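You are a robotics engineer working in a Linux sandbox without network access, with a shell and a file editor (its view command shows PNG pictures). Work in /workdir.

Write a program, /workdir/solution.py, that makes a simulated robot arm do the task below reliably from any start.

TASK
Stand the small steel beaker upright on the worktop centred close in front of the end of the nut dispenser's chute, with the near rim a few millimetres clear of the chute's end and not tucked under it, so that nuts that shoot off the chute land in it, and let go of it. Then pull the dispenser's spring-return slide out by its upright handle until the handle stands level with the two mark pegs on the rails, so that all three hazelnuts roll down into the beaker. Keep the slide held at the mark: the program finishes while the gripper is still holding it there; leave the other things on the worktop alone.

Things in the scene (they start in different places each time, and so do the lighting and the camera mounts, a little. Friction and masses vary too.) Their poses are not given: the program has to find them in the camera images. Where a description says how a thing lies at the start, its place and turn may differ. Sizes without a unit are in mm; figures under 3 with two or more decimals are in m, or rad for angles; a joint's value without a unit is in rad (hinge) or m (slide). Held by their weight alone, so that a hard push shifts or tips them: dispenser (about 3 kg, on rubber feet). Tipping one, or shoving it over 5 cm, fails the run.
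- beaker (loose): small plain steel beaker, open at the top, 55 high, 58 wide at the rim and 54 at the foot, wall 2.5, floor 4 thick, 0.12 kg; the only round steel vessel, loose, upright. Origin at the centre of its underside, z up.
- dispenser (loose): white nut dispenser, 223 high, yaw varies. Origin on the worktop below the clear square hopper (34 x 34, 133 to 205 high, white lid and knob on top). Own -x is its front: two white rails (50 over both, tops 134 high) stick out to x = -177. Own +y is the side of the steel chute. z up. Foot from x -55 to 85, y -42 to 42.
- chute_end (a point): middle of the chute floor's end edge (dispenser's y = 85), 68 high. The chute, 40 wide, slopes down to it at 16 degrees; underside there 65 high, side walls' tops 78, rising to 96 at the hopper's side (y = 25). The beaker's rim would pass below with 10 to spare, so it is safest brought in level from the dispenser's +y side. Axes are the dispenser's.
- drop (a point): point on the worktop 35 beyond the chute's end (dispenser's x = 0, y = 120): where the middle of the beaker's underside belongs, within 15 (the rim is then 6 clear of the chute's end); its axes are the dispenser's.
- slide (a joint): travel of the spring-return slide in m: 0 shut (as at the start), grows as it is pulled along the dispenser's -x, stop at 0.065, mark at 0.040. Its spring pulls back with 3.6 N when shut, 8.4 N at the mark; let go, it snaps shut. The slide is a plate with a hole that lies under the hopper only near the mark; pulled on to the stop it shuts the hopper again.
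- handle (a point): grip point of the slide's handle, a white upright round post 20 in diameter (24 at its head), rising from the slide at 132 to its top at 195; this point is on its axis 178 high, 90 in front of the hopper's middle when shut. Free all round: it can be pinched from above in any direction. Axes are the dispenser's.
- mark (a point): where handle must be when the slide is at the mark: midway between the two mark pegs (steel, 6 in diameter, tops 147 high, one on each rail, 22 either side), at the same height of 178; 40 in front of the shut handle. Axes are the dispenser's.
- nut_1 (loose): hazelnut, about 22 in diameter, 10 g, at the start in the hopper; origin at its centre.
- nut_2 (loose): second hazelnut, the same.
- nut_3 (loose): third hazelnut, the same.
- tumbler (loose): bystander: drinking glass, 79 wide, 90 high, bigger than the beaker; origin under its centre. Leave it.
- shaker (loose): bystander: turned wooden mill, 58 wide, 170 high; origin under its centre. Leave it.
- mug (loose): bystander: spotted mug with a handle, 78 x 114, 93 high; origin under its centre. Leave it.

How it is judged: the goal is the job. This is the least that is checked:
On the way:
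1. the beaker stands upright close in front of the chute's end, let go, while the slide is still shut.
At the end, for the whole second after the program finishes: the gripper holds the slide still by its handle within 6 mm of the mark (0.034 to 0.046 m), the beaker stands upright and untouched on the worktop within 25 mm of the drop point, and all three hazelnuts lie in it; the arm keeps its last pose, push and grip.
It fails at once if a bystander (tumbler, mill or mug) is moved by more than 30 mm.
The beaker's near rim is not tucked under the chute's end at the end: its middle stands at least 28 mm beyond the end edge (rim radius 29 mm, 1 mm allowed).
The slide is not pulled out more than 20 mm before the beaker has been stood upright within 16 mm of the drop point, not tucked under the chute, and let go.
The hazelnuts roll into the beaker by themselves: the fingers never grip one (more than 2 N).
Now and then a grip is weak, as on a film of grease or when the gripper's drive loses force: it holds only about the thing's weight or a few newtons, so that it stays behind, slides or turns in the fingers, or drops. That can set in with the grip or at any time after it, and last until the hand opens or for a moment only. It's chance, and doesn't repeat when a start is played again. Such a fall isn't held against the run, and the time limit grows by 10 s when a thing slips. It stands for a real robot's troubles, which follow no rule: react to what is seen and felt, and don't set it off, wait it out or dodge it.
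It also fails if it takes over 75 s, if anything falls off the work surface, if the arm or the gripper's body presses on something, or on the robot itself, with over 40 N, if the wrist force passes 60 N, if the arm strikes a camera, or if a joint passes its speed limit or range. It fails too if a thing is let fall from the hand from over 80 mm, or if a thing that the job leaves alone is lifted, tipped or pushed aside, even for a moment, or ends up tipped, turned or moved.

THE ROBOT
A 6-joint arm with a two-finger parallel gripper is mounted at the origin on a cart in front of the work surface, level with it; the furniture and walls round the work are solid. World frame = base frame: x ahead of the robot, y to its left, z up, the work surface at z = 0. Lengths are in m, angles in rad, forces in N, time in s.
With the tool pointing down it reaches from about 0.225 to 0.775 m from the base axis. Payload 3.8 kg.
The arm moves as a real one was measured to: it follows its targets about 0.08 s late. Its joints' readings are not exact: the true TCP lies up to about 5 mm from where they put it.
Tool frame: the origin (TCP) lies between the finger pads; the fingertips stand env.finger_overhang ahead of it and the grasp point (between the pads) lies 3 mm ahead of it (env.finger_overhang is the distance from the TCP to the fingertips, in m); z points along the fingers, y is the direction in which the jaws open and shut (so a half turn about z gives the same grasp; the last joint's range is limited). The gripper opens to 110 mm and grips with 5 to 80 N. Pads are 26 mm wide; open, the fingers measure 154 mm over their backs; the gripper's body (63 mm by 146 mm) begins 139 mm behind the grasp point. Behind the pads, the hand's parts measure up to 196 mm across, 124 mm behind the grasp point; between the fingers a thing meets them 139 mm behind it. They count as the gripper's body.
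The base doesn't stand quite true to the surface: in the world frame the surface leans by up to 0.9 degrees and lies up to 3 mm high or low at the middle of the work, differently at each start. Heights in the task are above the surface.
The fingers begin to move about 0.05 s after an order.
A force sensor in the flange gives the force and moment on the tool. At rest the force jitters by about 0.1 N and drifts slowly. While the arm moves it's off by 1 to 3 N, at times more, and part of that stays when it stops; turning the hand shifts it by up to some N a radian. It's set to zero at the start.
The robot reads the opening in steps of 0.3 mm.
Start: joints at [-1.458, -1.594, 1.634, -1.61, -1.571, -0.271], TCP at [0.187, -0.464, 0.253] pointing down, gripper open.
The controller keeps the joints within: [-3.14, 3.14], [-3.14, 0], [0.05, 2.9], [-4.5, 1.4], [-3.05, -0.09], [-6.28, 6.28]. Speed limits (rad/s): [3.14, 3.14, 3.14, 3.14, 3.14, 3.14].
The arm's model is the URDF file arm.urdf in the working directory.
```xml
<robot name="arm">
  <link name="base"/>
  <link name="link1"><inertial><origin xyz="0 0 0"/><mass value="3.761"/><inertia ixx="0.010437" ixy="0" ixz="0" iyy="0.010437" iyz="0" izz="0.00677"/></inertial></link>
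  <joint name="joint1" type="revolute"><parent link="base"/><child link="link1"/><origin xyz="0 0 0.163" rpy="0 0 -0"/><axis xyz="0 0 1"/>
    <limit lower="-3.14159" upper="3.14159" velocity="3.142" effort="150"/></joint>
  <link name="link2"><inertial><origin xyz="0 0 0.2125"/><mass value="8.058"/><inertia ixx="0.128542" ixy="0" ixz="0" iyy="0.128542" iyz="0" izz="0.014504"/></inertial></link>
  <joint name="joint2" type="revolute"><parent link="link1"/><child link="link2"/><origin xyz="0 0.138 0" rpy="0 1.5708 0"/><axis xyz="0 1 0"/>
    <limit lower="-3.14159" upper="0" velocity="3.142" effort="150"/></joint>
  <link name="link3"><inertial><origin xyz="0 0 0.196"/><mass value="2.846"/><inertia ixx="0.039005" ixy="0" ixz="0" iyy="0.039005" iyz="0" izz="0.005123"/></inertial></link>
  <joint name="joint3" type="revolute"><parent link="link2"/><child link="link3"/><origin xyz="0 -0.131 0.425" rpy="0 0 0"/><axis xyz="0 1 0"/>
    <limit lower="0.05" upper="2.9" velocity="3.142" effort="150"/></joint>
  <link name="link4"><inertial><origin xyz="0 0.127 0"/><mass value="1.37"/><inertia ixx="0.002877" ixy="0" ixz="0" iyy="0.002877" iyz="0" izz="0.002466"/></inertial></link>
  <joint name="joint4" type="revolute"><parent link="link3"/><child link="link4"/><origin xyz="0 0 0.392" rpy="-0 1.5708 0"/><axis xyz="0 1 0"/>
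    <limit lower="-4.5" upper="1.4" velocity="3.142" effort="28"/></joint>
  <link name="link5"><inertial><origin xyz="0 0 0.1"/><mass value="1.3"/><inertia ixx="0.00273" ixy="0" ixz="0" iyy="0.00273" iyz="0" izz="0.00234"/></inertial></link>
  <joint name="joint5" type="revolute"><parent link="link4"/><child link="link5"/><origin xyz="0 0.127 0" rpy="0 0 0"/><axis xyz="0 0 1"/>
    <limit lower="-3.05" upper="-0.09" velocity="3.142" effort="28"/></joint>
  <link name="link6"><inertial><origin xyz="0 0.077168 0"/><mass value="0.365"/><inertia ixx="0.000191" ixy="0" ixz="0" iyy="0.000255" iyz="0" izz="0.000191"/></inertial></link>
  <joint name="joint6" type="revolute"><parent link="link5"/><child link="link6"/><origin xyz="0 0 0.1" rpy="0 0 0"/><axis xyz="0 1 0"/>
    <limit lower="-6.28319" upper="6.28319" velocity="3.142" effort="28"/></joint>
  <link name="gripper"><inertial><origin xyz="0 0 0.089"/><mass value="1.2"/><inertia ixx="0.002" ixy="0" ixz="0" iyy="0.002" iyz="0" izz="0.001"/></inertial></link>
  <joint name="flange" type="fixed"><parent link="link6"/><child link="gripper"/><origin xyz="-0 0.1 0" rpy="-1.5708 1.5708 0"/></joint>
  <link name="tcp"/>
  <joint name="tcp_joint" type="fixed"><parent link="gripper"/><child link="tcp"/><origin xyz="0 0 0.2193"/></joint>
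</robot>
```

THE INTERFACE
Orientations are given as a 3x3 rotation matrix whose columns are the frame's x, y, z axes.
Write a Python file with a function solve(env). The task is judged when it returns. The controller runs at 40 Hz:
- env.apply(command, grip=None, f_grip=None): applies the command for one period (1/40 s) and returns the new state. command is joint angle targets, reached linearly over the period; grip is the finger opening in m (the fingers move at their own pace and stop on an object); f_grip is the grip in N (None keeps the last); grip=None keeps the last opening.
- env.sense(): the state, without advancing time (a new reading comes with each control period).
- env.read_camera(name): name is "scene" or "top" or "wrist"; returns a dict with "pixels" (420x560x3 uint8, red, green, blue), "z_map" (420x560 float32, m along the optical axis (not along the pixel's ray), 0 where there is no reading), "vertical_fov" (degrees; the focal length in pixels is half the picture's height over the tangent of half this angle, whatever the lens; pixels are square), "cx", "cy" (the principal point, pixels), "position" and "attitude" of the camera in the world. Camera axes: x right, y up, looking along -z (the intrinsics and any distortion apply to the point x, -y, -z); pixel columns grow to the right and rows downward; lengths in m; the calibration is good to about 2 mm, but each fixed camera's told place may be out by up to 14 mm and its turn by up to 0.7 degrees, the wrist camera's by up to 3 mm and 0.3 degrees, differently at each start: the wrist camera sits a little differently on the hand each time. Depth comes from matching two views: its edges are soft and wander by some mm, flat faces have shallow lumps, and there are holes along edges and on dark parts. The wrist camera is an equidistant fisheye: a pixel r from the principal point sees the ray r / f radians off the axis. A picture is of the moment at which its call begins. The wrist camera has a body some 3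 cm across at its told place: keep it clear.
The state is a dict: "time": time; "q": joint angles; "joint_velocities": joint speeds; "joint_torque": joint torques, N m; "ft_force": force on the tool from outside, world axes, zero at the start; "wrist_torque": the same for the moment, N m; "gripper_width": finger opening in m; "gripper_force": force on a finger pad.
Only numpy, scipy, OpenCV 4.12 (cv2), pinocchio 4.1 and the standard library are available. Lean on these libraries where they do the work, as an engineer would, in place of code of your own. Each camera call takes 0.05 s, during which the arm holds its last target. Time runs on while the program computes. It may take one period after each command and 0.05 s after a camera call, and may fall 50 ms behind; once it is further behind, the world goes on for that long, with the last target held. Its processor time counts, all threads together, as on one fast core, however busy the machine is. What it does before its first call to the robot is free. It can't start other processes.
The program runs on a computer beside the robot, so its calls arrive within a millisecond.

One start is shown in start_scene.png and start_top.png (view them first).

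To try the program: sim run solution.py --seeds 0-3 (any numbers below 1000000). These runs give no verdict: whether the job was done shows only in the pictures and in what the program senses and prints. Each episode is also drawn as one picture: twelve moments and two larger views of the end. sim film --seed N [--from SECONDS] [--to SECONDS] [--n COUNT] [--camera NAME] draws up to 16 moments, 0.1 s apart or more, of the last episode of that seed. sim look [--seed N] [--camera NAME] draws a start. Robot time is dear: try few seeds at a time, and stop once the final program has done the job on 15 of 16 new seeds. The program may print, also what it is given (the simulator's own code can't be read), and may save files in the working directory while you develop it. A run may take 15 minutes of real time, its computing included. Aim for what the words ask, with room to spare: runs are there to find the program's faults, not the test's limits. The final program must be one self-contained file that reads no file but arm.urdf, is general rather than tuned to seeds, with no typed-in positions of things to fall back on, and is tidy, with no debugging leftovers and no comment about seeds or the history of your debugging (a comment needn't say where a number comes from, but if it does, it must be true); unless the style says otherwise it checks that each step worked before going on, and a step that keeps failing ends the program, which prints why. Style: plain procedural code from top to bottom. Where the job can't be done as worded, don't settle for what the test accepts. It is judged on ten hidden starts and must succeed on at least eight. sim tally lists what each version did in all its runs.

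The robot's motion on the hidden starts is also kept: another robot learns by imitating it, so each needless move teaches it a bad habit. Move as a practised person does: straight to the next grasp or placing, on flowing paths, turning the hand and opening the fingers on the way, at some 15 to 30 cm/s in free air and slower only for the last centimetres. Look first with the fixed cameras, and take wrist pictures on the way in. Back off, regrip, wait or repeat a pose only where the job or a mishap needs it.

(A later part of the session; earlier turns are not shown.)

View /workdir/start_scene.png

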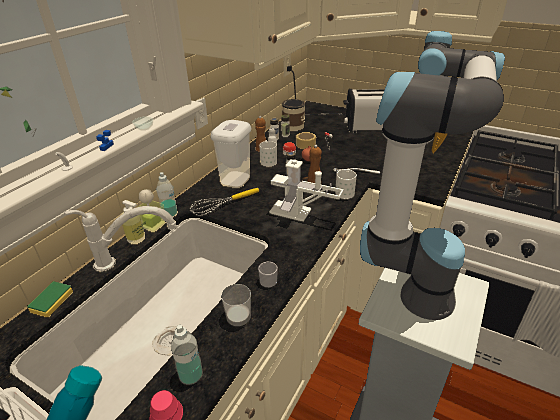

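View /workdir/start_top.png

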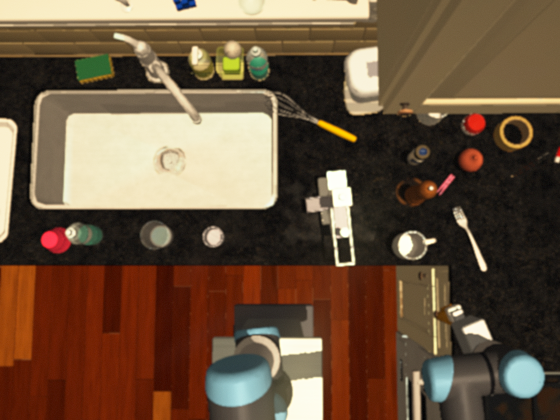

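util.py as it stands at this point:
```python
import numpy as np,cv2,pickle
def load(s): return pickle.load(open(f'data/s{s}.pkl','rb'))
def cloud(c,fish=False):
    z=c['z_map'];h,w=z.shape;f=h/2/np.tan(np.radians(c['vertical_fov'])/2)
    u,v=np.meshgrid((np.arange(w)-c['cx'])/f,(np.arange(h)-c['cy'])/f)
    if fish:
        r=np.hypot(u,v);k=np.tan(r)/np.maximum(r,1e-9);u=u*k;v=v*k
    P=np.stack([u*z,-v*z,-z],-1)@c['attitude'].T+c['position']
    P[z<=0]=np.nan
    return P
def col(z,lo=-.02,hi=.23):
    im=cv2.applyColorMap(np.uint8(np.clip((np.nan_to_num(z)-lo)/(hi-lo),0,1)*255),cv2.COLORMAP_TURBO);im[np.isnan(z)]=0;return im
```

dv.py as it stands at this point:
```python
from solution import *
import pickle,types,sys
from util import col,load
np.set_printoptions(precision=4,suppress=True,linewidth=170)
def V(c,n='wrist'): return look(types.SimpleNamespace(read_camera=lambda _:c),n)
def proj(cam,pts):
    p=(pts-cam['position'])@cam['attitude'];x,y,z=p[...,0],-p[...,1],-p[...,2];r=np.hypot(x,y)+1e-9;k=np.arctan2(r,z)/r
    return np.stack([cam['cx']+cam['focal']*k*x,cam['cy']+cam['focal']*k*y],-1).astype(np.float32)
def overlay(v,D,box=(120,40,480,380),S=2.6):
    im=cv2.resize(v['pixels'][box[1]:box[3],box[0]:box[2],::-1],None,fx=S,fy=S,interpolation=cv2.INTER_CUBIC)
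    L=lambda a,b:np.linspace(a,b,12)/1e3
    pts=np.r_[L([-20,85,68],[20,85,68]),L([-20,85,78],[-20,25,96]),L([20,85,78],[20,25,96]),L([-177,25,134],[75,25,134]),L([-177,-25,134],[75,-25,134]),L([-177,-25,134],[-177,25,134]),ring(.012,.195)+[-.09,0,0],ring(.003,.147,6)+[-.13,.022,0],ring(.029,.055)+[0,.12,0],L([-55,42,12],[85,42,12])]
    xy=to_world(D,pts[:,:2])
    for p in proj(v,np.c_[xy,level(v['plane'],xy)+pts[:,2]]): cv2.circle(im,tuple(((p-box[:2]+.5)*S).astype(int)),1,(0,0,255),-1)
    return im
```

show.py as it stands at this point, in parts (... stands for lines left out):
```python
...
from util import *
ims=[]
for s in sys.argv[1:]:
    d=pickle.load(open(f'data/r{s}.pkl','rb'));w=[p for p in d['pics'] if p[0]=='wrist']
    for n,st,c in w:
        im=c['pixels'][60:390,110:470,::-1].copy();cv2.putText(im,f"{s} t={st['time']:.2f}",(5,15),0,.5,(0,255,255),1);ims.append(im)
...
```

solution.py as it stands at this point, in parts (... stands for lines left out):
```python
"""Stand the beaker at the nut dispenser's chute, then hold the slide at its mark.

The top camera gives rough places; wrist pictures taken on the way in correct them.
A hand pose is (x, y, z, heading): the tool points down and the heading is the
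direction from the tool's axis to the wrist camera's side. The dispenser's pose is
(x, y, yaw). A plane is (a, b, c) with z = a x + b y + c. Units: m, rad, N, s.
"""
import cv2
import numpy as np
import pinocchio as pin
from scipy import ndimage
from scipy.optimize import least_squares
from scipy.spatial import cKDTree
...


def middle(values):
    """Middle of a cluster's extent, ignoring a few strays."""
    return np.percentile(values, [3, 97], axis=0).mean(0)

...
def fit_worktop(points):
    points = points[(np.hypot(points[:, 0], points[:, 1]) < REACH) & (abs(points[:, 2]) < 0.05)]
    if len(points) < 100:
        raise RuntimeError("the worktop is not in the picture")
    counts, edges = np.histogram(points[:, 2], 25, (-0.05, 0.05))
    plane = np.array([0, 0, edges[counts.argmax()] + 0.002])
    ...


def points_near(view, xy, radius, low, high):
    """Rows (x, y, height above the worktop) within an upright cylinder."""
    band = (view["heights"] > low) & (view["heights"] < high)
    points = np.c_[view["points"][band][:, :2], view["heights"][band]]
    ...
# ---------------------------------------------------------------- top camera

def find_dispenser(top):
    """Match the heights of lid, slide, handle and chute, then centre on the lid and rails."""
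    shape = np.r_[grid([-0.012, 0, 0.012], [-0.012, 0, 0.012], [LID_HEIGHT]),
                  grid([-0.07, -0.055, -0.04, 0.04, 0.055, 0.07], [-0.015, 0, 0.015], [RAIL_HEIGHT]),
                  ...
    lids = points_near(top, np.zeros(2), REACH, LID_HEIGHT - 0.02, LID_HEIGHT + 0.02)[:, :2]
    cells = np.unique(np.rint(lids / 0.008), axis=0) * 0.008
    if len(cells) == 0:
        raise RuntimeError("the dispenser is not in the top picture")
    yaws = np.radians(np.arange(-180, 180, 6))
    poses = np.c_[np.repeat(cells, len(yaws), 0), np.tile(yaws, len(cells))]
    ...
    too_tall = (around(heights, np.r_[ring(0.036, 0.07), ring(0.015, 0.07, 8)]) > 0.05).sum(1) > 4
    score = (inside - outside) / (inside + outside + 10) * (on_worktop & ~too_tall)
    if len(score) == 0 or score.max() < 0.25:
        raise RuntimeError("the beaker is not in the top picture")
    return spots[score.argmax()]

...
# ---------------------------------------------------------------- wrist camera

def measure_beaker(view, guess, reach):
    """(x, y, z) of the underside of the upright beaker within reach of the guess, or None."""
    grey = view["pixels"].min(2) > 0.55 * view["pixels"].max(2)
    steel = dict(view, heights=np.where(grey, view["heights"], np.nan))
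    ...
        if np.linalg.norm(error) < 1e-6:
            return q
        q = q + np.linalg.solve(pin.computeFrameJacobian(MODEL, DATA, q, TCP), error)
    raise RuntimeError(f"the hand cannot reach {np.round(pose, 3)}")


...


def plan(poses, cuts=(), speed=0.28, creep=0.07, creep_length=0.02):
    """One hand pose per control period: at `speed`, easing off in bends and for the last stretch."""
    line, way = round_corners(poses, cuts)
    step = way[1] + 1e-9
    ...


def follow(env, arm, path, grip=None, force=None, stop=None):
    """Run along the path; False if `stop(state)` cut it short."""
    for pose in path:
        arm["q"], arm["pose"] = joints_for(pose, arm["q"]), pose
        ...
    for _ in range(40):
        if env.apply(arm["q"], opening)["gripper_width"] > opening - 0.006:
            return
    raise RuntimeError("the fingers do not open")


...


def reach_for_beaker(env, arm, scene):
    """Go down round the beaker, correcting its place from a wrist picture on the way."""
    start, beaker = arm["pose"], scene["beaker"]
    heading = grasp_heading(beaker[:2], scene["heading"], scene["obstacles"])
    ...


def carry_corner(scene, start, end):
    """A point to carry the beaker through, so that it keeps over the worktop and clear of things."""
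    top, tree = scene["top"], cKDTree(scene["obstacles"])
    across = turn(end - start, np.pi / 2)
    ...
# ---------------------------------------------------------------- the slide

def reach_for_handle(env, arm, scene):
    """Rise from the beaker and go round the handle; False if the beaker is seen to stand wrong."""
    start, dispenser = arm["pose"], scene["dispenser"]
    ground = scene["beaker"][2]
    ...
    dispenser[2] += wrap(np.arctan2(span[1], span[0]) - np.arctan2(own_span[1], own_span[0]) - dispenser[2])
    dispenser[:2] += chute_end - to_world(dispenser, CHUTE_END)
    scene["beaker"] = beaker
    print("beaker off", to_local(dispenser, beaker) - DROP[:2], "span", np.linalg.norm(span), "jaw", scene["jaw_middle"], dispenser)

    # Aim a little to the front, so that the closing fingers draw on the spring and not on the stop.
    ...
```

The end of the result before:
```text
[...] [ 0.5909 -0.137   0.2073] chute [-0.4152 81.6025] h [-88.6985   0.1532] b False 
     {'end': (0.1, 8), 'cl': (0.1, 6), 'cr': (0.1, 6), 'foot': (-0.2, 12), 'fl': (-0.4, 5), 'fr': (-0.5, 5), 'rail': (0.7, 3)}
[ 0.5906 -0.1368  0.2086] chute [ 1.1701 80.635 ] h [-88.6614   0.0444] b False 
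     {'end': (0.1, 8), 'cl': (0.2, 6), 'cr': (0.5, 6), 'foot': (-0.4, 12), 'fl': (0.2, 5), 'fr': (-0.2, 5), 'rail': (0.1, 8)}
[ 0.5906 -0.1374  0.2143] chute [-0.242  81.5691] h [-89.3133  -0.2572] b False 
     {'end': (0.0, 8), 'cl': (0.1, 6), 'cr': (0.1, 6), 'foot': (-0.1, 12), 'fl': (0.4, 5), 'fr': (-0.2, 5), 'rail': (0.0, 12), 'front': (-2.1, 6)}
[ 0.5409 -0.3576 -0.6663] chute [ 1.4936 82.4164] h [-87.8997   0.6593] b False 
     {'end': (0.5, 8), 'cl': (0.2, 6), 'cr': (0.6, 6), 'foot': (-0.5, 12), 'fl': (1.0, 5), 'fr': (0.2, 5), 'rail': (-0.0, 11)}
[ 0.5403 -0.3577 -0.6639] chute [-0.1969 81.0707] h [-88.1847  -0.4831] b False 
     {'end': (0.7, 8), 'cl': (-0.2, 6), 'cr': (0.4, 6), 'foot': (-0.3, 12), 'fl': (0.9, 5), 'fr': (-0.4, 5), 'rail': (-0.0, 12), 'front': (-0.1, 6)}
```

```bash
cd /workdir; cat > solution.py <<'E'
"""Stand the beaker at the nut dispenser's chute, then hold the slide at its mark.

The top camera gives rough places; wrist pictures taken on the way in correct them.
If the chute ends over the sink, the dispenser is first slid back a little, so that
there is worktop for the beaker to stand on.

A hand pose is (x, y, z, heading, lean). The tool points down; the heading is the
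direction from its axis to the wrist camera's side, and the lean tips the hand's top
that way. The dispenser's pose is (x, y, yaw). A plane is (a, b, c) with
z = a x + b y + c. Units: m, rad, N, s.
"""
import cv2
import numpy as np
import pinocchio as pin
from scipy import ndimage
from scipy.optimize import least_squares
from scipy.spatial import cKDTree

DT = 1 / 40
MODEL = pin.buildModelFromUrdf("arm.urdf")
DATA = MODEL.createData()
TCP = MODEL.getFrameId("tcp")
POINT_DOWN = np.diag([-1.0, 1.0, -1.0])
UP = np.array([0, 0, 1.0, 0, 0])
REACH = 0.8
PAD_HALF_WIDTH = 0.013
TRIES = 4

# The beaker, and how it is handled.
BEAKER_WIDTH = 0.058
BEAKER_FLOOR = 0.004
BEAKER_WALL_RADIUS = 0.0265
BEAKER_GRASP_HEIGHT = 0.041
BEAKER_OPENING = 0.082
BEAKER_GRIP = 18.0
CARRY_HEIGHT = 0.018  # low, so that a beaker that slips lands on its foot

# The dispenser in its own frame, and how its handle is held.
CHUTE_END = np.array([0, 0.085, 0.068])
DROP = np.array([0, 0.120])
HANDLE_TOP = np.array([-0.090, 0, 0.195])
FOOT_SIDE = 0.042
RAIL_HEIGHT = 0.134
LID_HEIGHT = 0.212
PASSING_HEIGHT = 0.27
MARK = 0.040
HANDLE_GRASP_HEIGHT = 0.181
HANDLE_OPENING = 0.058
HANDLE_GRIP = 35.0
HANDLE_LEAD = 0.0015  # grip this far forward, to draw on the spring and not press on the stop
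PULL_GIVE = 0.0015  # arm and pads yield about this much to the spring
NUT_RADIUS = 0.011
NUT_COUNT = 3

# Worktop between the drop point and an edge, and the push that makes more of it.
LEAST_ROOM = 0.013
GOOD_ROOM = 0.022
LONGEST_PUSH = 0.042
PUSH_LEAN = np.radians(8)  # keeps the gripper's body off the hopper's lid
PUSH_FORCE_LIMIT = 48.0

# Outer edges of the dispenser in mm: from, to, outward normal, depth of the side face, samples.
OUTLINE = [((-15, 85, 68), (15, 85, 68), (0, 1), 3, 8),
           ((-20, 82, 79), (-20, 66, 84), (-1, 0), 14, 6),
           ((20, 82, 79), (20, 66, 84), (1, 0), 14, 6),
           ((-50, 42, 12), (80, 42, 12), (0, 1), 10, 20),
           ((-55, 38, 12), (-55, 22, 12), (-1, 0), 10, 5),
           ((85, 38, 12), (85, 22, 12), (1, 0), 10, 5),
           ((-172, 25, 134), (-115, 25, 134), (0, 1), 8, 12),
           ((-177, 20, 134), (-177, -20, 134), (-1, 0), 8, 6)]
EDGE_POINTS = 1e-3 * np.vstack([np.linspace(a, b, n) for a, b, _, _, n in OUTLINE])
EDGE_NORMALS = np.vstack([[normal] * n for _, _, normal, _, n in OUTLINE])
EDGE_DEPTHS = 1e-3 * np.hstack([[depth] * n for _, _, _, depth, n in OUTLINE])


# ---------------------------------------------------------------- geometry

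def grid(*axes):
    return np.stack(np.meshgrid(*axes, indexing="ij"), -1).reshape(-1, len(axes))


def ring(radius, height, count=24):
    angle = np.arange(count) * 2 * np.pi / count
    return np.c_[radius * np.cos(angle), radius * np.sin(angle), np.full(count, height)]


def turn(xy, angle):
    c, s = np.cos(angle), np.sin(angle)
    xy = np.asarray(xy)
    return np.stack([c * xy[..., 0] - s * xy[..., 1], s * xy[..., 0] + c * xy[..., 1]], -1)


def to_world(frame, xy):
    return frame[..., :2] + turn(xy, frame[..., 2])


def to_local(frame, xy):
    return turn(xy[..., :2] - frame[:2], -frame[2])


def along(frame, x, y, z=0.0):
    """A shift of the hand, given in the frame's axes."""
    return np.r_[turn([x, y], frame[2]), z, 0, 0]


def level(plane, xy):
    return plane[0] * xy[..., 0] + plane[1] * xy[..., 1] + plane[2]


def middle(values):
    """Middle of a cluster's extent, ignoring a few strays."""
    return np.percentile(values, [3, 97], axis=0).mean(0)


def hand_pose(q):
    pin.framesForwardKinematics(MODEL, DATA, np.asarray(q))
    frame = DATA.oMf[TCP]
    _, lean, heading = pin.rpy.matrixToRpy(frame.rotation @ POINT_DOWN)
    return np.r_[frame.translation, heading, lean]


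def joints_for(pose, q):
    goal = pin.SE3(pin.rpy.rpyToMatrix(0.0, pose[4], pose[3]) @ POINT_DOWN, np.array(pose[:3]))
    for _ in range(20):
        pin.framesForwardKinematics(MODEL, DATA, q)
        error = pin.log(DATA.oMf[TCP].actInv(goal)).vector
        if np.linalg.norm(error) < 1e-6:
            return q
        q = q + np.linalg.solve(pin.computeFrameJacobian(MODEL, DATA, q, TCP), error)
    raise RuntimeError(f"the hand cannot reach {np.round(pose, 3)}")


# ---------------------------------------------------------------- pictures

def fit_worktop(points):
    distance = np.hypot(points[:, 0], points[:, 1])
    points = points[(distance > 0.25) & (distance < REACH) & (abs(points[:, 2]) < 0.05)]
    if len(points) < 100:
        raise RuntimeError("the worktop is not in the picture")
    counts, edges = np.histogram(points[:, 2], 25, (-0.05, 0.05))
    plane = np.array([0, 0, edges[counts.argmax()] + 0.002])
    terms = np.c_[points[:, :2], np.ones(len(points))]
    for band in (0.015, 0.010, 0.006, 0.004):
        near = abs(terms @ plane - points[:, 2]) < band
        plane = np.linalg.lstsq(terms[near], points[near, 2], rcond=None)[0]
    return plane


def look(env, name):
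    """Take a picture; add the hand's pose, world points, the worktop's plane and heights above it."""
    hand = hand_pose(env.sense()["q"])
    view = dict(env.read_camera(name), hand=hand, fisheye=name == "wrist")
    rows, cols = view["z_map"].shape
    view["focal"] = rows / 2 / np.tan(np.radians(view["vertical_fov"]) / 2)
    u, v = np.meshgrid((np.arange(cols) - view["cx"]) / view["focal"],
                       (np.arange(rows) - view["cy"]) / view["focal"])
    if view["fisheye"]:
        off_axis = np.hypot(u, v) + 1e-9
        stretch = np.tan(off_axis) / off_axis
        u, v = u * stretch, v * stretch
    z = np.where(view["z_map"] > 0, view["z_map"], np.nan)
    view["points"] = np.stack([u * z, -v * z, -z], -1) @ view["attitude"].T + view["position"]
    view["plane"] = fit_worktop(view["points"][::4, ::4].reshape(-1, 3))
    view["heights"] = view["points"][..., 2] - level(view["plane"], view["points"])
    red, green, blue = cv2.split(view["pixels"].astype(np.float32))
    view["white"] = np.minimum(np.minimum(red, green), blue)
    view["coloured"] = view["white"] < 0.55 * np.maximum(np.maximum(red, green), blue)
    return view


def sample(view, layer, xy, height, order=0):
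    """A layer's values where the camera sees the places xy at a height above the worktop."""
    z = level(view["plane"], xy) + height
    ray = (np.concatenate([xy, z[..., None]], -1) - view["position"]) @ view["attitude"]
    aside = np.hypot(ray[..., 0], ray[..., 1]) + 1e-9
    scale = np.arctan2(aside, -ray[..., 2]) / aside if view["fisheye"] else -1 / ray[..., 2]
    pixel = [view["cy"] - view["focal"] * scale * ray[..., 1], view["cx"] + view["focal"] * scale * ray[..., 0]]
    return ndimage.map_coordinates(view[layer], pixel, order=order, mode="nearest")


def points_near(view, xy, radius, low, high, grey_only=False):
    """Rows (x, y, height above the worktop) within an upright cylinder."""
    band = (view["heights"] > low) & (view["heights"] < high)
    if grey_only:
        band &= ~view["coloured"]
    points = np.c_[view["points"][band][:, :2], view["heights"][band]]
    return points[np.linalg.norm(points[:, :2] - xy, axis=1) < radius]


def room_on_worktop(view, places):
    """How far each of some neighbouring places lies inside the worktop's edge (negative: beyond it)."""
    cell, half = 0.002, 45
    corner = places[0] - half * cell
    xy = corner + cell * grid(np.arange(2 * half), np.arange(2 * half)).reshape(2 * half, 2 * half, 2)
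    heights = sample(view, "heights", xy, 0)
    pale = sample(view, "white", xy, 0, order=1) > 80
    labels, count = ndimage.label(ndimage.binary_opening((heights < -0.012) | (pale & ~(heights > 0.002))))
    room = np.full(len(places), half * cell)
    for label in range(1, count + 1):
        if ((labels == label) & (heights < -0.04)).sum() > 20:
            # The hull spans the stretch of the edge that the chute hides.
            hull = cv2.convexHull(np.argwhere(labels == label).astype(np.float32))
            inside = [cv2.pointPolygonTest(hull, tuple((place - corner) / cell), True) for place in places]
            room = np.minimum(room, -cell * (np.array(inside) + 0.5))
    return room


# ---------------------------------------------------------------- rough places, from the top camera

def find_dispenser(top):
    """Match the heights of lid, slide, handle and chute, then centre on the lid and rails."""
    shape = np.r_[grid([-0.012, 0, 0.012], [-0.012, 0, 0.012], [LID_HEIGHT]),
                  grid([-0.07, -0.055, -0.04, 0.04, 0.055, 0.07], [-0.015, 0, 0.015], [RAIL_HEIGHT]),
                  grid([-0.01, 0, 0.01], [0.05, 0.06, 0.075], [0.074]),
                  [HANDLE_TOP]]
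    lids = points_near(top, np.zeros(2), REACH, LID_HEIGHT - 0.02, LID_HEIGHT + 0.02)[:, :2]
    cells = np.unique(np.rint(lids / 0.008), axis=0) * 0.008
    yaws = np.radians(np.arange(-180, 180, 6))
    poses = np.c_[np.repeat(cells, len(yaws), 0), np.tile(yaws, len(cells))]
    seen = sample(top, "heights", to_world(poses[:, None], shape[:, :2]), shape[:, 2])
    misfit = np.nan_to_num(np.minimum(abs(seen - shape[:, 2]), 0.03), nan=0.02).mean(1)
    if not (misfit < 0.016).any():
        raise RuntimeError("the dispenser is not in the top picture")
    pose = poses[misfit.argmin()]

    lid = middle(points_near(top, pose[:2], 0.045, LID_HEIGHT - 0.025, LID_HEIGHT + 0.025))[:2]
    pose = np.r_[lid, pose[2]]
    deck = to_local(pose, points_near(top, lid, 0.12, RAIL_HEIGHT - 0.03, RAIL_HEIGHT + 0.02))
    deck = deck[abs(deck[:, 1]) < 0.045]
    axis = middle(deck[deck[:, 0] > 0.035]) - middle(deck[deck[:, 0] < -0.045])
    return np.r_[lid, pose[2] + np.arctan2(axis[1], axis[0])]


def find_beaker(top):
    """The low, pale disc of the beaker's size with dark worktop round it."""
    heights, white = top["heights"], top["white"]
    low = (heights > -0.01) & (heights < 0.06) & (np.linalg.norm(top["points"][..., :2], axis=-1) < REACH)
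    spots = top["points"][low & (cv2.blur(white, (9, 9)) > np.median(white[low]) + 30)][:, :2]
    spots = np.unique(np.rint(spots / 0.004), axis=0) * 0.004

    def around(layer, *rings):
        shape = np.vstack(rings)
        return sample(top, layer, spots[:, None] + shape[:, :2], shape[:, 2])

    inside = np.percentile(around("white", ring(0.024, 0.05), ring(0.012, 0.05, 8)), 15, axis=1)
    outside = np.percentile(around("white", ring(0.036, 0.045)), 70, axis=1)
    ground = around("heights", ring(0.045, 0))
    on_worktop = (abs(ground) < 0.015).sum(1) > 0.4 * np.isfinite(ground).sum(1)
    too_tall = (around("heights", ring(0.036, 0.07), ring(0.015, 0.07, 8)) > 0.05).sum(1) > 6
    score = (inside - outside) / (inside + outside + 10) * (on_worktop & ~too_tall)
    if not (score > 0.25).any():
        raise RuntimeError("the beaker is not in the top picture")
    return spots[score.argmax()]


def survey(env):
    """All that is known of the scene; the later steps keep it up to date."""
    top = look(env, "top")
    dispenser, beaker = find_dispenser(top), find_beaker(top)
    others = points_near(top, np.zeros(2), REACH + 0.1, 0.03, 0.3)[:, :2]
    own = to_local(dispenser, others)
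    others = others[(np.linalg.norm(others - beaker, axis=1) > 0.045)
                    & ((abs(own[:, 0]) > 0.04) | (abs(own[:, 1] - 0.05) > 0.06))]
    return {"top": top, "top_error": None, "dispenser": dispenser, "beaker": np.r_[beaker, 0], "others": others}


def align(scene, error):
    """The top camera is out by much the same for all it found: the first wrist picture shows how much."""
    if scene["top_error"] is None:
        scene["top_error"] = error
        for name in ("dispenser", "beaker", "others"):
            scene[name][..., :2] += error


def obstacles(scene):
    return cKDTree(np.r_[scene["others"], to_world(scene["dispenser"], EDGE_POINTS)])


# ---------------------------------------------------------------- fine places, from the wrist camera

def measure_beaker(view, guess, reach):
    """(x, y, z) of the underside of the upright beaker within reach of the guess, or None."""
    wall = points_near(view, guess[:2], reach + 0.04, 0.022, 0.062, grey_only=True)[:, :2]
    if len(wall) < 100:
        return None
    steps = np.arange(-reach, reach + 1e-6, 0.003)
    centres = guess[:2] + grid(steps, steps)
    tree = cKDTree(wall[::max(1, len(wall) // 500)])
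    outer, inner = (tree.query_ball_point(centres, BEAKER_WALL_RADIUS + side, return_length=True)
                    for side in (0.004, -0.005))
    centre = centres[(outer - 2 * inner).argmax()]
    wall = wall[abs(np.linalg.norm(wall - centre, axis=1) - BEAKER_WALL_RADIUS) < 0.008]
    if len(wall) < 100:
        return None
    fit = least_squares(lambda c: np.linalg.norm(wall - c[:2], axis=1) - c[2],
                        np.r_[centre, BEAKER_WALL_RADIUS], loss="soft_l1", f_scale=0.001)
    centre, radius = fit.x[:2], fit.x[2]
    spokes = wall[abs(fit.fun) < 0.003] - centre
    sectors = np.histogram(np.arctan2(spokes[:, 1], spokes[:, 0]), 12, (-np.pi, np.pi))[0]
    floor = points_near(view, centre, 0.018, -0.005, 0.04, grey_only=True)[:, 2]
    if abs(radius - BEAKER_WALL_RADIUS) > 0.003 or (sectors > 3).sum() < 8 or len(floor) < 20:
        return None
    return np.r_[centre, level(view["plane"], centre) + np.median(floor) - BEAKER_FLOOR]


def measure_held_beaker(view):
    """The beaker's underside from the TCP (along the heading, along the jaws, up), or None."""
    beaker = measure_beaker(view, view["hand"], 0.015)
    if beaker is None:
        return None
    offset = beaker - view["hand"][:3]
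    return np.r_[turn(offset, -view["hand"][3]), offset[2]]


def locate_by_chute(view, dispenser):
    """The dispenser's pose, shifted to where the depth picture shows the chute's end."""
    points = points_near(view, to_world(dispenser, CHUTE_END), 0.06, CHUTE_END[2] - 0.004, 0.09, grey_only=True)
    points = to_local(dispenser, points) - CHUTE_END[:2]
    cells = np.floor(points / 0.002 + 30).astype(int).clip(0, 59)
    covered = np.zeros((60, 60), bool)
    covered[cells[:, 0], cells[:, 1]] = True
    labels, count = ndimage.label(ndimage.binary_opening(ndimage.binary_closing(covered), np.ones((7, 4))))
    if count == 0:
        raise RuntimeError("the wrist camera does not find the chute")
    chute = ndimage.binary_dilation(labels == np.bincount(labels[labels > 0]).argmax())
    points = points[chute[cells[:, 0], cells[:, 1]]]
    lip = points[points[:, 1] > np.percentile(points[:, 1], 98) - 0.018]
    front, back = np.percentile(lip[:, 0], [2, 98])
    x = (front + back) / 2
    y = np.percentile(lip[abs(lip[:, 0] - x) < 0.012, 1], 98) + 0.002  # depth falls short of an edge
    if back - front < 0.034:
        # A finger hides one side: go by the side nearer to the hand.
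        x = front + 0.019 if to_local(dispenser, view["hand"])[0] < x else back - 0.019
    return np.r_[to_world(dispenser, [x, y]), dispenser[2]]


def locate_by_outline(view, dispenser):
    """The dispenser's pose, fitted to its pale outline against the dark worktop."""
    offsets = np.arange(-0.008, 0.0081, 0.0005)
    for _ in range(3):
        xy, normals = to_world(dispenser, EDGE_POINTS), turn(EDGE_NORMALS, dispenser[2])
        side_in_view = ((view["position"][:2] - xy) * normals).sum(1) > 0
        height = (EDGE_POINTS[:, 2] - EDGE_DEPTHS * side_in_view)[:, None]
        across = xy[:, None] + offsets[:, None] * normals[:, None]
        shade = np.sqrt(sample(view, "white", across, height, order=1).clip(0, 100))
        fall = shade[:, :-4] - shade[:, 4:]
        hidden = (sample(view, "heights", across, height) > EDGE_POINTS[:, 2:] + 0.015).any(1)
        found = (fall.max(1) > 2) & ~hidden
        if found.sum() < 15:
            raise RuntimeError("the wrist camera does not find the dispenser's outline")
        weights = np.maximum(fall - 0.5 * fall.max(1, keepdims=True), 0)[found]
        gaps = weights @ offsets[2:-2] / weights.sum(1)
        effect = np.c_[normals, (turn(xy - dispenser[:2], np.pi / 2) * normals).sum(1)][found]
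        dispenser = dispenser + least_squares(lambda step: effect @ step - gaps, np.zeros(3),
                                              loss="cauchy", f_scale=0.001).x
    return dispenser


def measure_handle(view, dispenser):
    """(x, y, z) of the shut handle's top: the mean of where it shows and where it belongs."""
    expected = to_world(dispenser, HANDLE_TOP)
    head = points_near(view, expected, 0.02, HANDLE_TOP[2] - 0.008, HANDLE_TOP[2] + 0.008, grey_only=True)
    if len(head) < 100:
        raise RuntimeError("the wrist camera does not find the handle")
    head = head[head[:, 2] > np.percentile(head[:, 2], 80) - 0.005]
    centre = (middle(head[:, :2]) + expected) / 2
    return np.r_[centre, level(view["plane"], centre) + np.median(head[:, 2])]


def count_nuts(view, beaker):
    """How many nut-sized discs it takes to cover the brown inside the beaker."""
    steps = np.arange(-32, 33)
    offsets = 1e-3 * grid(steps, steps).reshape(len(steps), len(steps), 2)
    xy, height = beaker[:2] + offsets, BEAKER_FLOOR + NUT_RADIUS
    # Seen through the rim, the inside lies shifted away from the camera.
    slant = (beaker[:2] - view["position"][:2]) / (view["position"][2] - beaker[2] - 0.055)
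    xy_rim = xy + slant * (0.055 - height)
    brown = sample(view, "coloured", xy_rim, height) & (sample(view, "white", xy_rim, height) > 0)
    brown &= np.linalg.norm(offsets, axis=-1) < 0.030
    brown &= abs(sample(view, "heights", xy_rim, height) - 0.03) < 0.022
    brown = brown.astype(np.float32)
    size = round(NUT_RADIUS * 1e3)
    disc = cv2.getStructuringElement(cv2.MORPH_ELLIPSE, (2 * size + 1, 2 * size + 1)).astype(np.float32)
    for count in range(NUT_COUNT):
        _, cover, _, spot = cv2.minMaxLoc(cv2.filter2D(brown, -1, disc, borderType=cv2.BORDER_CONSTANT))
        if cover < 0.15 * disc.sum():
            return count
        cv2.circle(brown, spot, size + 2, 0, -1)
    return NUT_COUNT


# ---------------------------------------------------------------- motion

def round_corners(poses, cuts):
    """Evenly spaced poses, and the way along them, on straight legs rounded within `cuts` of each corner."""
    poses = np.array(poses)
    legs = np.diff(poses, axis=0)
    wanted = np.r_[0, cuts, 0]
    share = 1 / np.maximum(np.linalg.norm(legs[:, :3], axis=1) + 1e-9, wanted[:-1] + wanted[1:])
    t = np.linspace(0, 1, 200)[:, None]
    line = [poses[:1]]
    for i, cut in enumerate(cuts):
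        before, after = -legs[i] * cut * share[i], legs[i + 1] * cut * share[i + 1]
        line.append(poses[i + 1] + (1 - t) ** 2 * before + t ** 2 * after)
    line = np.vstack(line + [poses[-1:]])
    way = np.r_[0, np.cumsum(np.linalg.norm(np.diff(line, axis=0) * [1, 1, 1, 0.05, 0.05], axis=1))]
    even = np.linspace(0, way[-1], 300)
    return np.stack([np.interp(even, way, column) for column in line.T], -1), even


def plan(poses, cuts=(), speed=0.28, creep=0.07, creep_length=0.02):
    """One hand pose per control period: at `speed`, easing off in bends and for the last stretch."""
    line, way = round_corners(poses, cuts)
    step = way[1] + 1e-9
    bend = np.linalg.norm(np.gradient(np.gradient(line[:, :3], step, axis=0), step, axis=0), axis=1)
    pace = np.minimum(np.where(way > way[-1] - creep_length, creep, speed), np.sqrt(1.0 / (bend + 1e-6)))
    pace[[0, -1]] = 0
    pace = np.sqrt((pace ** 2 + 2 * 0.7 * abs(way[:, None] - way)).min(1))  # 0.7 m/s^2 at most
    times = np.r_[0, np.cumsum(2 * step / (pace[1:] + pace[:-1] + 1e-9))]
    reached = np.interp(np.arange(-1, times[-1] / DT + 3) * DT, times, way)
    reached = ndimage.uniform_filter1d(reached, 5, mode="nearest")
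    return np.stack([np.interp(reached, way, column) for column in line.T], -1)


def split_at(path, distance):
    """Index at which the path first comes within `distance` of its end."""
    return int((np.linalg.norm(path[:, :3] - path[-1, :3], axis=1) < distance).argmax())


def steer(path, target, done_before):
    """The path bent smoothly to end at the target (x, y, z), the bend complete `done_before` short of it."""
    steps = max(split_at(path, done_before), min(len(path), 10))
    t = np.minimum(np.arange(1, len(path) + 1) / steps, 1)[:, None]
    return path + t * t * (3 - 2 * t) * np.r_[target - path[-1, :3], 0, 0]


def follow(env, arm, path, opening=None, stop=None):
    """Run along the path; False if `stop(state)` cut it short."""
    for pose in path:
        arm["q"], arm["pose"] = joints_for(pose, arm["q"]), pose
        state = env.apply(arm["q"], opening)
        if stop and stop(state):
            return False
    return True


def hold(env, arm, seconds, stop=None):
    return follow(env, arm, [arm["pose"]] * round(seconds / DT), stop=stop)


def close_fingers(env, arm, force):
    """Close until the fingers come to rest; return their opening."""
    widths = []
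    while len(widths) < 6 or (np.ptp(widths[-3:]) > 0.0004 and len(widths) < 60):
        widths.append(env.apply(arm["q"], 0.0, force)["gripper_width"])
    return widths[-1]


def open_fingers(env, arm, opening):
    if follow(env, arm, [arm["pose"]] * 60, opening, stop=lambda state: state["gripper_width"] > opening - 0.008):
        raise RuntimeError("the fingers do not open")


def slip_test(width, force):
    """A test for `follow`: has the grip given way since it closed at this width?"""
    return lambda state: abs(state["gripper_width"] - width) > 0.002 or state["gripper_force"] < 0.4 * force


def work_heading(dispenser):
    """Jaws along the slide, with the wrist camera on the chute's side, clear of the hopper."""
    return dispenser[2] + np.pi / 2


# ---------------------------------------------------------------- making room for the beaker

def push_needed(view, dispenser):
    """How far the dispenser must slide away from its chute's side for the beaker to stand safely."""
    pushes = np.arange(0, LONGEST_PUSH + 1e-6, 0.002)
    room = room_on_worktop(view, to_world(dispenser, DROP - pushes[:, None] * [0, 1]))
    print("room", room[0])
    return 0.0 if room[0] > LEAST_ROOM else pushes[np.minimum(room, GOOD_ROOM).argmax()]


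def slide_dispenser_back(env, arm, scene):
    """Push low on the dispenser's foot with the fingertips, one on either side of the chute."""
    start, dispenser = arm["pose"], scene["dispenser"]
    gap, tips = 0.010, env.finger_overhang
    stance = [0.008, FOOT_SIDE + PAD_HALF_WIDTH + tips * np.sin(PUSH_LEAN) + gap]
    goal = np.r_[to_world(dispenser, stance), tips + 0.010, work_heading(dispenser), PUSH_LEAN]
    above = goal + along(dispenser, 0, 0.045, PASSING_HEIGHT - goal[2])
    path = plan([start, above, goal + 0.07 * UP, goal], [0.05, 0.04])
    k = split_at(path, 0.19)
    follow(env, arm, path[:k], BEAKER_OPENING)
    view = look(env, "wrist")
    seen = locate_by_outline(view, locate_by_chute(view, dispenser))
    align(scene, to_world(seen, CHUTE_END) - to_world(dispenser, CHUTE_END))
    dispenser = scene["dispenser"] = seen
    push = push_needed(view, dispenser) or GOOD_ROOM - LEAST_ROOM
    place = to_world(dispenser, stance)
    follow(env, arm, steer(path[k:], np.r_[place, level(view["plane"], place) + goal[2]], 0.06))

    # The foot is low, so feel for the worktop and push just above it.
    free = env.sense()["ft_force"]
    down = plan([arm["pose"], arm["pose"] - 0.018 * UP], speed=0.015, creep=0.015)
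    if follow(env, arm, down, stop=lambda state: state["ft_force"][2] - free[2] > 4):
        raise RuntimeError("the fingertips do not find the worktop beside the dispenser")
    skim = arm["pose"] + 0.0035 * UP
    path = plan([arm["pose"], skim, skim + along(dispenser, 0, -gap - push)], [0.003], speed=0.035, creep=0.035)
    if not follow(env, arm, path, stop=lambda state: np.linalg.norm(state["ft_force"] - free) > PUSH_FORCE_LIMIT):
        follow(env, arm, plan([arm["pose"], arm["pose"] + along(dispenser, 0, gap)]))
        raise RuntimeError("the chute ends over the worktop's edge and the dispenser will not slide back")

    view = look(env, "wrist")
    moved = np.r_[to_world(dispenser, [0, -push]), dispenser[2]]
    scene["dispenser"] = locate_by_chute(view, moved)
    print("pushed", push, to_local(dispenser, scene["dispenser"]), room_on_worktop(view, to_world(scene["dispenser"], [DROP])))
    if room_on_worktop(view, to_world(scene["dispenser"], [DROP]))[0] < LEAST_ROOM / 2:
        raise RuntimeError("there is still no worktop in front of the chute for the beaker to stand on")


# ---------------------------------------------------------------- the beaker

def grasp_heading(scene):
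    """The heading nearest to the one for setting down that leaves room round both fingers."""
    fingers = grid([-PAD_HALF_WIDTH, PAD_HALF_WIDTH], [-0.07, -0.055, -0.04, 0.04, 0.055, 0.07])
    turns = np.radians(np.arange(-60, 61, 5))
    headings = work_heading(scene["dispenser"]) + turns
    room = obstacles(scene).query(scene["beaker"][:2] + turn(fingers, headings[:, None]))[0].min(1)
    return headings[(np.minimum(room, 0.02) - 0.002 * abs(turns)).argmax()]


def reach_for_beaker(env, arm, scene):
    """Go down round the beaker, correcting its place from a wrist picture on the way."""
    start, dispenser = arm["pose"], scene["dispenser"]
    goal = np.r_[scene["beaker"], grasp_heading(scene), 0] + BEAKER_GRASP_HEIGHT * UP
    above = goal + 0.11 * UP
    start_side, goal_side = to_local(dispenser, np.array([start, goal]))[:, 1]
    if start_side < 0:  # stay higher than the dispenser until it is passed
        past = start + (above - start) * min((0.1 - start_side) / (goal_side - start_side), 0.75)
        past[2] = PASSING_HEIGHT
        path = plan([start, past, above, goal], [0.1, 0.07])
    elif start[2] < 0.1:  # rise from beside the chute
        path = plan([start, start + along(dispenser, 0, 0.03, 0.13), above, goal], [0.05, 0.05])
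    else:
        path = plan([start, above, goal], [0.05])
    k = max(split_at(path, 0.16), int((path[:, 2] > above[2] - 0.02).argmax()))
    follow(env, arm, path[:k], BEAKER_OPENING)
    beaker = measure_beaker(look(env, "wrist"), goal, 0.045)
    if beaker is None:
        raise RuntimeError("the wrist camera does not find the beaker standing upright")
    align(scene, beaker[:2] - goal[:2])
    scene["beaker"] = beaker
    follow(env, arm, steer(path[k:], beaker + [0, 0, BEAKER_GRASP_HEIGHT], 0.07), BEAKER_OPENING)


def carry_corner(scene, start, end):
    """A point to carry the beaker through, so that it keeps over the worktop and clear of things."""
    choices = grid([0.5, 0.7, 0.85], np.arange(-0.4, 0.41, 0.05))
    corners = start + choices[:, :1] * (end - start) + choices[:, 1:] * turn(end - start, np.pi / 2)
    lines = np.r_[np.linspace(start, corners, 25), np.linspace(corners, end, 25)]
    steps = np.linalg.norm(np.diff(lines, axis=0), axis=-1)
    feet = lines[1:, :, None] + ring(0.025, 0, 8)[:, :2] - scene["top_error"]
    overhang = (sample(scene["top"], "heights", feet, 0) < -0.02).mean(-1)
    crowding = 0.045 - np.minimum(obstacles(scene).query(lines[1:], distance_upper_bound=0.045)[0], 0.045)
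    return corners[(steps * (1 + 4 * overhang + 200 * crowding)).sum(0).argmin()]


def carry_beaker(env, arm, scene):
    """Grip the beaker, stand it at the drop point and let go; False if it slips on the way."""
    width = close_fingers(env, arm, BEAKER_GRIP)
    if abs(width - BEAKER_WIDTH) > 0.007:
        return False
    slipping = slip_test(width, BEAKER_GRIP)

    start, dispenser, plane = arm["pose"], scene["dispenser"], scene["top"]["plane"]
    drop = to_world(dispenser, DROP)
    goal = np.r_[drop, start[2] + level(plane, drop) - level(plane, start), work_heading(dispenser), 0]
    room = room_on_worktop(scene["top"], drop[None] - scene["top_error"])[0]
    run_in = np.clip(min(room - 0.005, 0.008 + 0.1 * np.linalg.norm(drop - start[:2])), 0.012, 0.025)
    lifted, gate = start + CARRY_HEIGHT * UP, goal + along(dispenser, 0, run_in, CARRY_HEIGHT)
    corner = np.r_[carry_corner(scene, start[:2], gate[:2]), (lifted[2:] + gate[2:]) / 2]
    path = plan([start, lifted, corner, gate, goal + along(dispenser, 0, 0.002, 0.004), goal],
                [0.012, 0.08, 0.012, 0.004], speed=0.24, creep=0.06, creep_length=0.03)
    lift_end = int((path[:, 2] > lifted[2] - 0.002).argmax()) + 2
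    k = lift_end + split_at(path[lift_end:], np.hypot(run_in, CARRY_HEIGHT) - 0.002)

    if not follow(env, arm, path[:lift_end], stop=slipping):
        return False
    held = measure_held_beaker(look(env, "wrist"))
    print("held", held)
    if held is None or held[2] < -BEAKER_GRASP_HEIGHT - 0.007:
        return False
    if not follow(env, arm, path[lift_end:k], stop=slipping):
        return False

    # One picture shows both the beaker in the hand and the chute's end.
    view = look(env, "wrist")
    held = measure_held_beaker(view)
    if held is None:
        return False
    print("held", held, "corr", to_local(dispenser, locate_by_chute(view, dispenser)))
    scene["dispenser"] = locate_by_chute(view, dispenser)
    scene["jaw_offset"] = held[1]  # the beaker shows where the camera sees the middle of the jaws
    drop = to_world(scene["dispenser"], DROP)
    ground = level(view["plane"], drop)
    if not follow(env, arm, steer(path[k:], np.r_[drop - turn(held, goal[3]), ground - held[2]], 0.005),
                  stop=slipping):
        return False
    open_fingers(env, arm, BEAKER_OPENING)
    scene["beaker"] = np.r_[drop, ground]
    return True


def recover_beaker(env, arm, scene):
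    """After a slip: set the beaker down, let go, and get the open fingers round it again."""
    plane, here = scene["top"]["plane"], arm["pose"]
    ground = scene["beaker"][2] + level(plane, here) - level(plane, scene["beaker"])
    low = np.r_[here[:2], ground + BEAKER_GRASP_HEIGHT, here[3:]]
    if env.sense()["gripper_width"] > BEAKER_WIDTH - 0.007:
        follow(env, arm, plan([here, low]))
        open_fingers(env, arm, BEAKER_OPENING)
        hold(env, arm, 0.1)
        beaker = measure_beaker(look(env, "wrist"), low, 0.03)
        if beaker is not None and np.linalg.norm(beaker[:2] - low[:2]) < 0.007:
            scene["beaker"] = beaker
            return
    follow(env, arm, plan([arm["pose"], low + 0.12 * UP], creep_length=0), BEAKER_OPENING)
    beaker = measure_beaker(look(env, "wrist"), low, 0.12)
    if beaker is None:
        raise RuntimeError("the beaker slipped and is not standing near the hand")
    scene["beaker"] = beaker
    reach_for_beaker(env, arm, scene)


# ---------------------------------------------------------------- the slide

def reach_for_handle(env, arm, scene):
    """Rise from the beaker and go round the handle; False if the beaker is seen to stand wrong."""
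    start, dispenser = arm["pose"], scene["dispenser"]
    goal = np.r_[to_world(dispenser, HANDLE_TOP), scene["beaker"][2] + HANDLE_GRASP_HEIGHT, start[3:]]
    path = plan([start, start + 0.095 * UP, goal + along(dispenser, 0, 0.085, 0.02), goal], [0.04, 0.035])
    clear, k = int((path[:, 2] > start[2] + 0.06).argmax()), split_at(path, 0.055)
    follow(env, arm, path[:clear])
    follow(env, arm, path[clear:k], HANDLE_OPENING)

    view = look(env, "wrist")
    dispenser = scene["dispenser"] = locate_by_outline(view, locate_by_chute(view, dispenser))
    beaker = measure_beaker(view, scene["beaker"], 0.04)
    if beaker is None:
        raise RuntimeError("the beaker is not standing in front of the chute")
    scene["beaker"] = beaker
    aside, beyond = to_local(dispenser, beaker) - DROP
    print("beaker off", np.r_[aside, beyond] * 1e3, "handle", to_local(dispenser, measure_handle(view, dispenser)) * 1e3, "dyaw", work_heading(dispenser) - start[3])
    if abs(aside) > 0.008 or not -0.005 < beyond < 0.008:
        return False

    target = measure_handle(view, dispenser) + along(dispenser, scene["jaw_offset"] - HANDLE_LEAD, 0,
                                                    HANDLE_GRASP_HEIGHT - HANDLE_TOP[2])[:3]
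    follow(env, arm, steer(path[k:], target, 0.02))
    return True


def move_slide(env, arm, scene, distance, slipping):
    goal = arm["pose"] + along(scene["dispenser"], -distance, 0)
    return follow(env, arm, plan([arm["pose"], goal], speed=0.08, creep=0.05, creep_length=0.01), stop=slipping)


def dispense(env, arm, scene):
    """Grip the handle and hold it at the mark until the nuts are in the beaker; False if it slips."""
    width = close_fingers(env, arm, HANDLE_GRIP)
    if not 0.012 < width < 0.028:
        return False
    slipping = slip_test(width, HANDLE_GRIP)
    if not move_slide(env, arm, scene, MARK - HANDLE_LEAD + PULL_GIVE, slipping):
        return False

    was_full = False
    for round_number in range(1, 33):
        if not hold(env, arm, 0.2, stop=slipping):
            return False
        view = look(env, "wrist")
        jaws = to_local(locate_by_outline(view, scene["dispenser"]), view["hand"])[0] - scene["jaw_offset"]
        short = MARK - (HANDLE_TOP[0] - jaws)
        full = count_nuts(view, scene["beaker"]) == NUT_COUNT
        print("short", round(short * 1e3, 1), count_nuts(view, scene["beaker"]), width)
        if abs(short) > 0.003:
            moves = [short]
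        elif full and was_full:
            return not slipping(env.sense())
        elif not full and round_number % 8 == 0:
            moves = [0.005, -0.010, 0.005]  # shake a stuck nut loose
        else:
            moves = []
        if not all(move_slide(env, arm, scene, move, slipping) for move in moves):
            return False
        was_full = full
    raise RuntimeError("the slide is held at the mark, but not all the nuts show in the beaker")


# ---------------------------------------------------------------- the job

def do_job(env):
    q = np.array(env.sense()["q"])
    arm = {"q": q, "pose": hand_pose(q)}
    scene = survey(env)

    if push_needed(scene["top"], scene["dispenser"]) > 0:
        print("The chute ends at the worktop's edge: sliding the dispenser back first.")
        slide_dispenser_back(env, arm, scene)

    reach_for_beaker(env, arm, scene)
    for _ in range(TRIES):
        if not carry_beaker(env, arm, scene):
            print("The beaker slipped.")
            recover_beaker(env, arm, scene)
        elif not reach_for_handle(env, arm, scene):
            print("The beaker does not stand at the drop point.")
            reach_for_beaker(env, arm, scene)
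        else:
            break
    else:
        raise RuntimeError("the beaker could not be stood at the drop point")

    shut = arm["pose"]
    for _ in range(TRIES):
        if dispense(env, arm, scene):
            return
        print("The handle slipped.")
        follow(env, arm, plan([arm["pose"], shut], speed=0.1))
        open_fingers(env, arm, HANDLE_OPENING)
    raise RuntimeError("the handle keeps slipping")


def solve(env):
    try:
        do_job(env)
        print("Done: the nuts are in the beaker and the slide is held at the mark.")
    except RuntimeError as trouble:
        print(f"Stopped: {trouble}.")
E
cat > dv.py <<'E'
from solution import *
import pickle,types,sys
from util import col,load
np.set_printoptions(precision=4,suppress=True,linewidth=170)
def V(c,n='wrist',st=None): return look(types.SimpleNamespace(read_camera=lambda _:c,sense=lambda:st or dict(q=np.array([-1.458, -1.594, 1.634, -1.61, -1.571, -0.271]))),n)
def R(s): return pickle.load(open(f'data/r{s}.pkl','rb'))
E
cat > t10.py <<'E'
from dv import *
for s in range(48):
    d=load(s);o=[]
    for n in('top','top2'):
        top=V(d[n],'top');D=find_dispenser(top);o+=[room_on_worktop(top,to_world(D,[DROP]))[0],*find_beaker(top)]
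    if o[0]<.04 or abs(o[1]-o[4])+abs(o[2]-o[5])>.01:print(s,np.array(o))
r=R(10)
for k in(4,5,6):print(count_nuts(V(r['pics'][k][2]),np.r_[to_world(np.array([ 0.5397,-0.3571,-0.6654]),[-.004,.12]),.003]))
v=V(R(0)['pics'][4][2]);print(room_on_worktop(v,to_world(np.array([.591,-.137,.21]),[DROP])))
E
python t10.py
```

```text
0 [-0.0124  0.484   0.124  -0.0111  0.484   0.124 ]
1 [0.032  0.472  0.004  0.0303 0.472  0.004 ]
4 [0.009  0.416  0.3    0.0092 0.412  0.3   ]
23 [0.0063 0.46   0.008  0.0104 0.46   0.008 ]
26 [ 0.001   0.42   -0.032   0.0041  0.42   -0.032 ]
27 [0.0296 0.484  0.092  0.0283 0.484  0.092 ]
29 [0.0325 0.448  0.148  0.0325 0.448  0.148 ]
32 [-0.0268  0.484   0.136  -0.025   0.484   0.136 ]
33 [0.021  0.456  0.08   0.0176 0.456  0.08  ]
35 [0.035  0.452  0.372  0.0292 0.452  0.368 ]
36 [-0.0125  0.46    0.092  -0.0146  0.46    0.092 ]
39 [0.0266 0.472  0.028  0.0242 0.472  0.028 ]
40 [ 0.0103  0.444  -0.056   0.009   0.444  -0.056 ]
42 [0.0118 0.476  0.02   0.007  0.476  0.02  ]
43 [ 0.0276  0.456  -0.004   0.027   0.456  -0.004 ]
44 [0.0287 0.472  0.136  0.0302 0.472  0.136 ]
47 [0.0036 0.472  0.04   0.0059 0.476  0.044 ]
0
3
3
[-0.0122]
```

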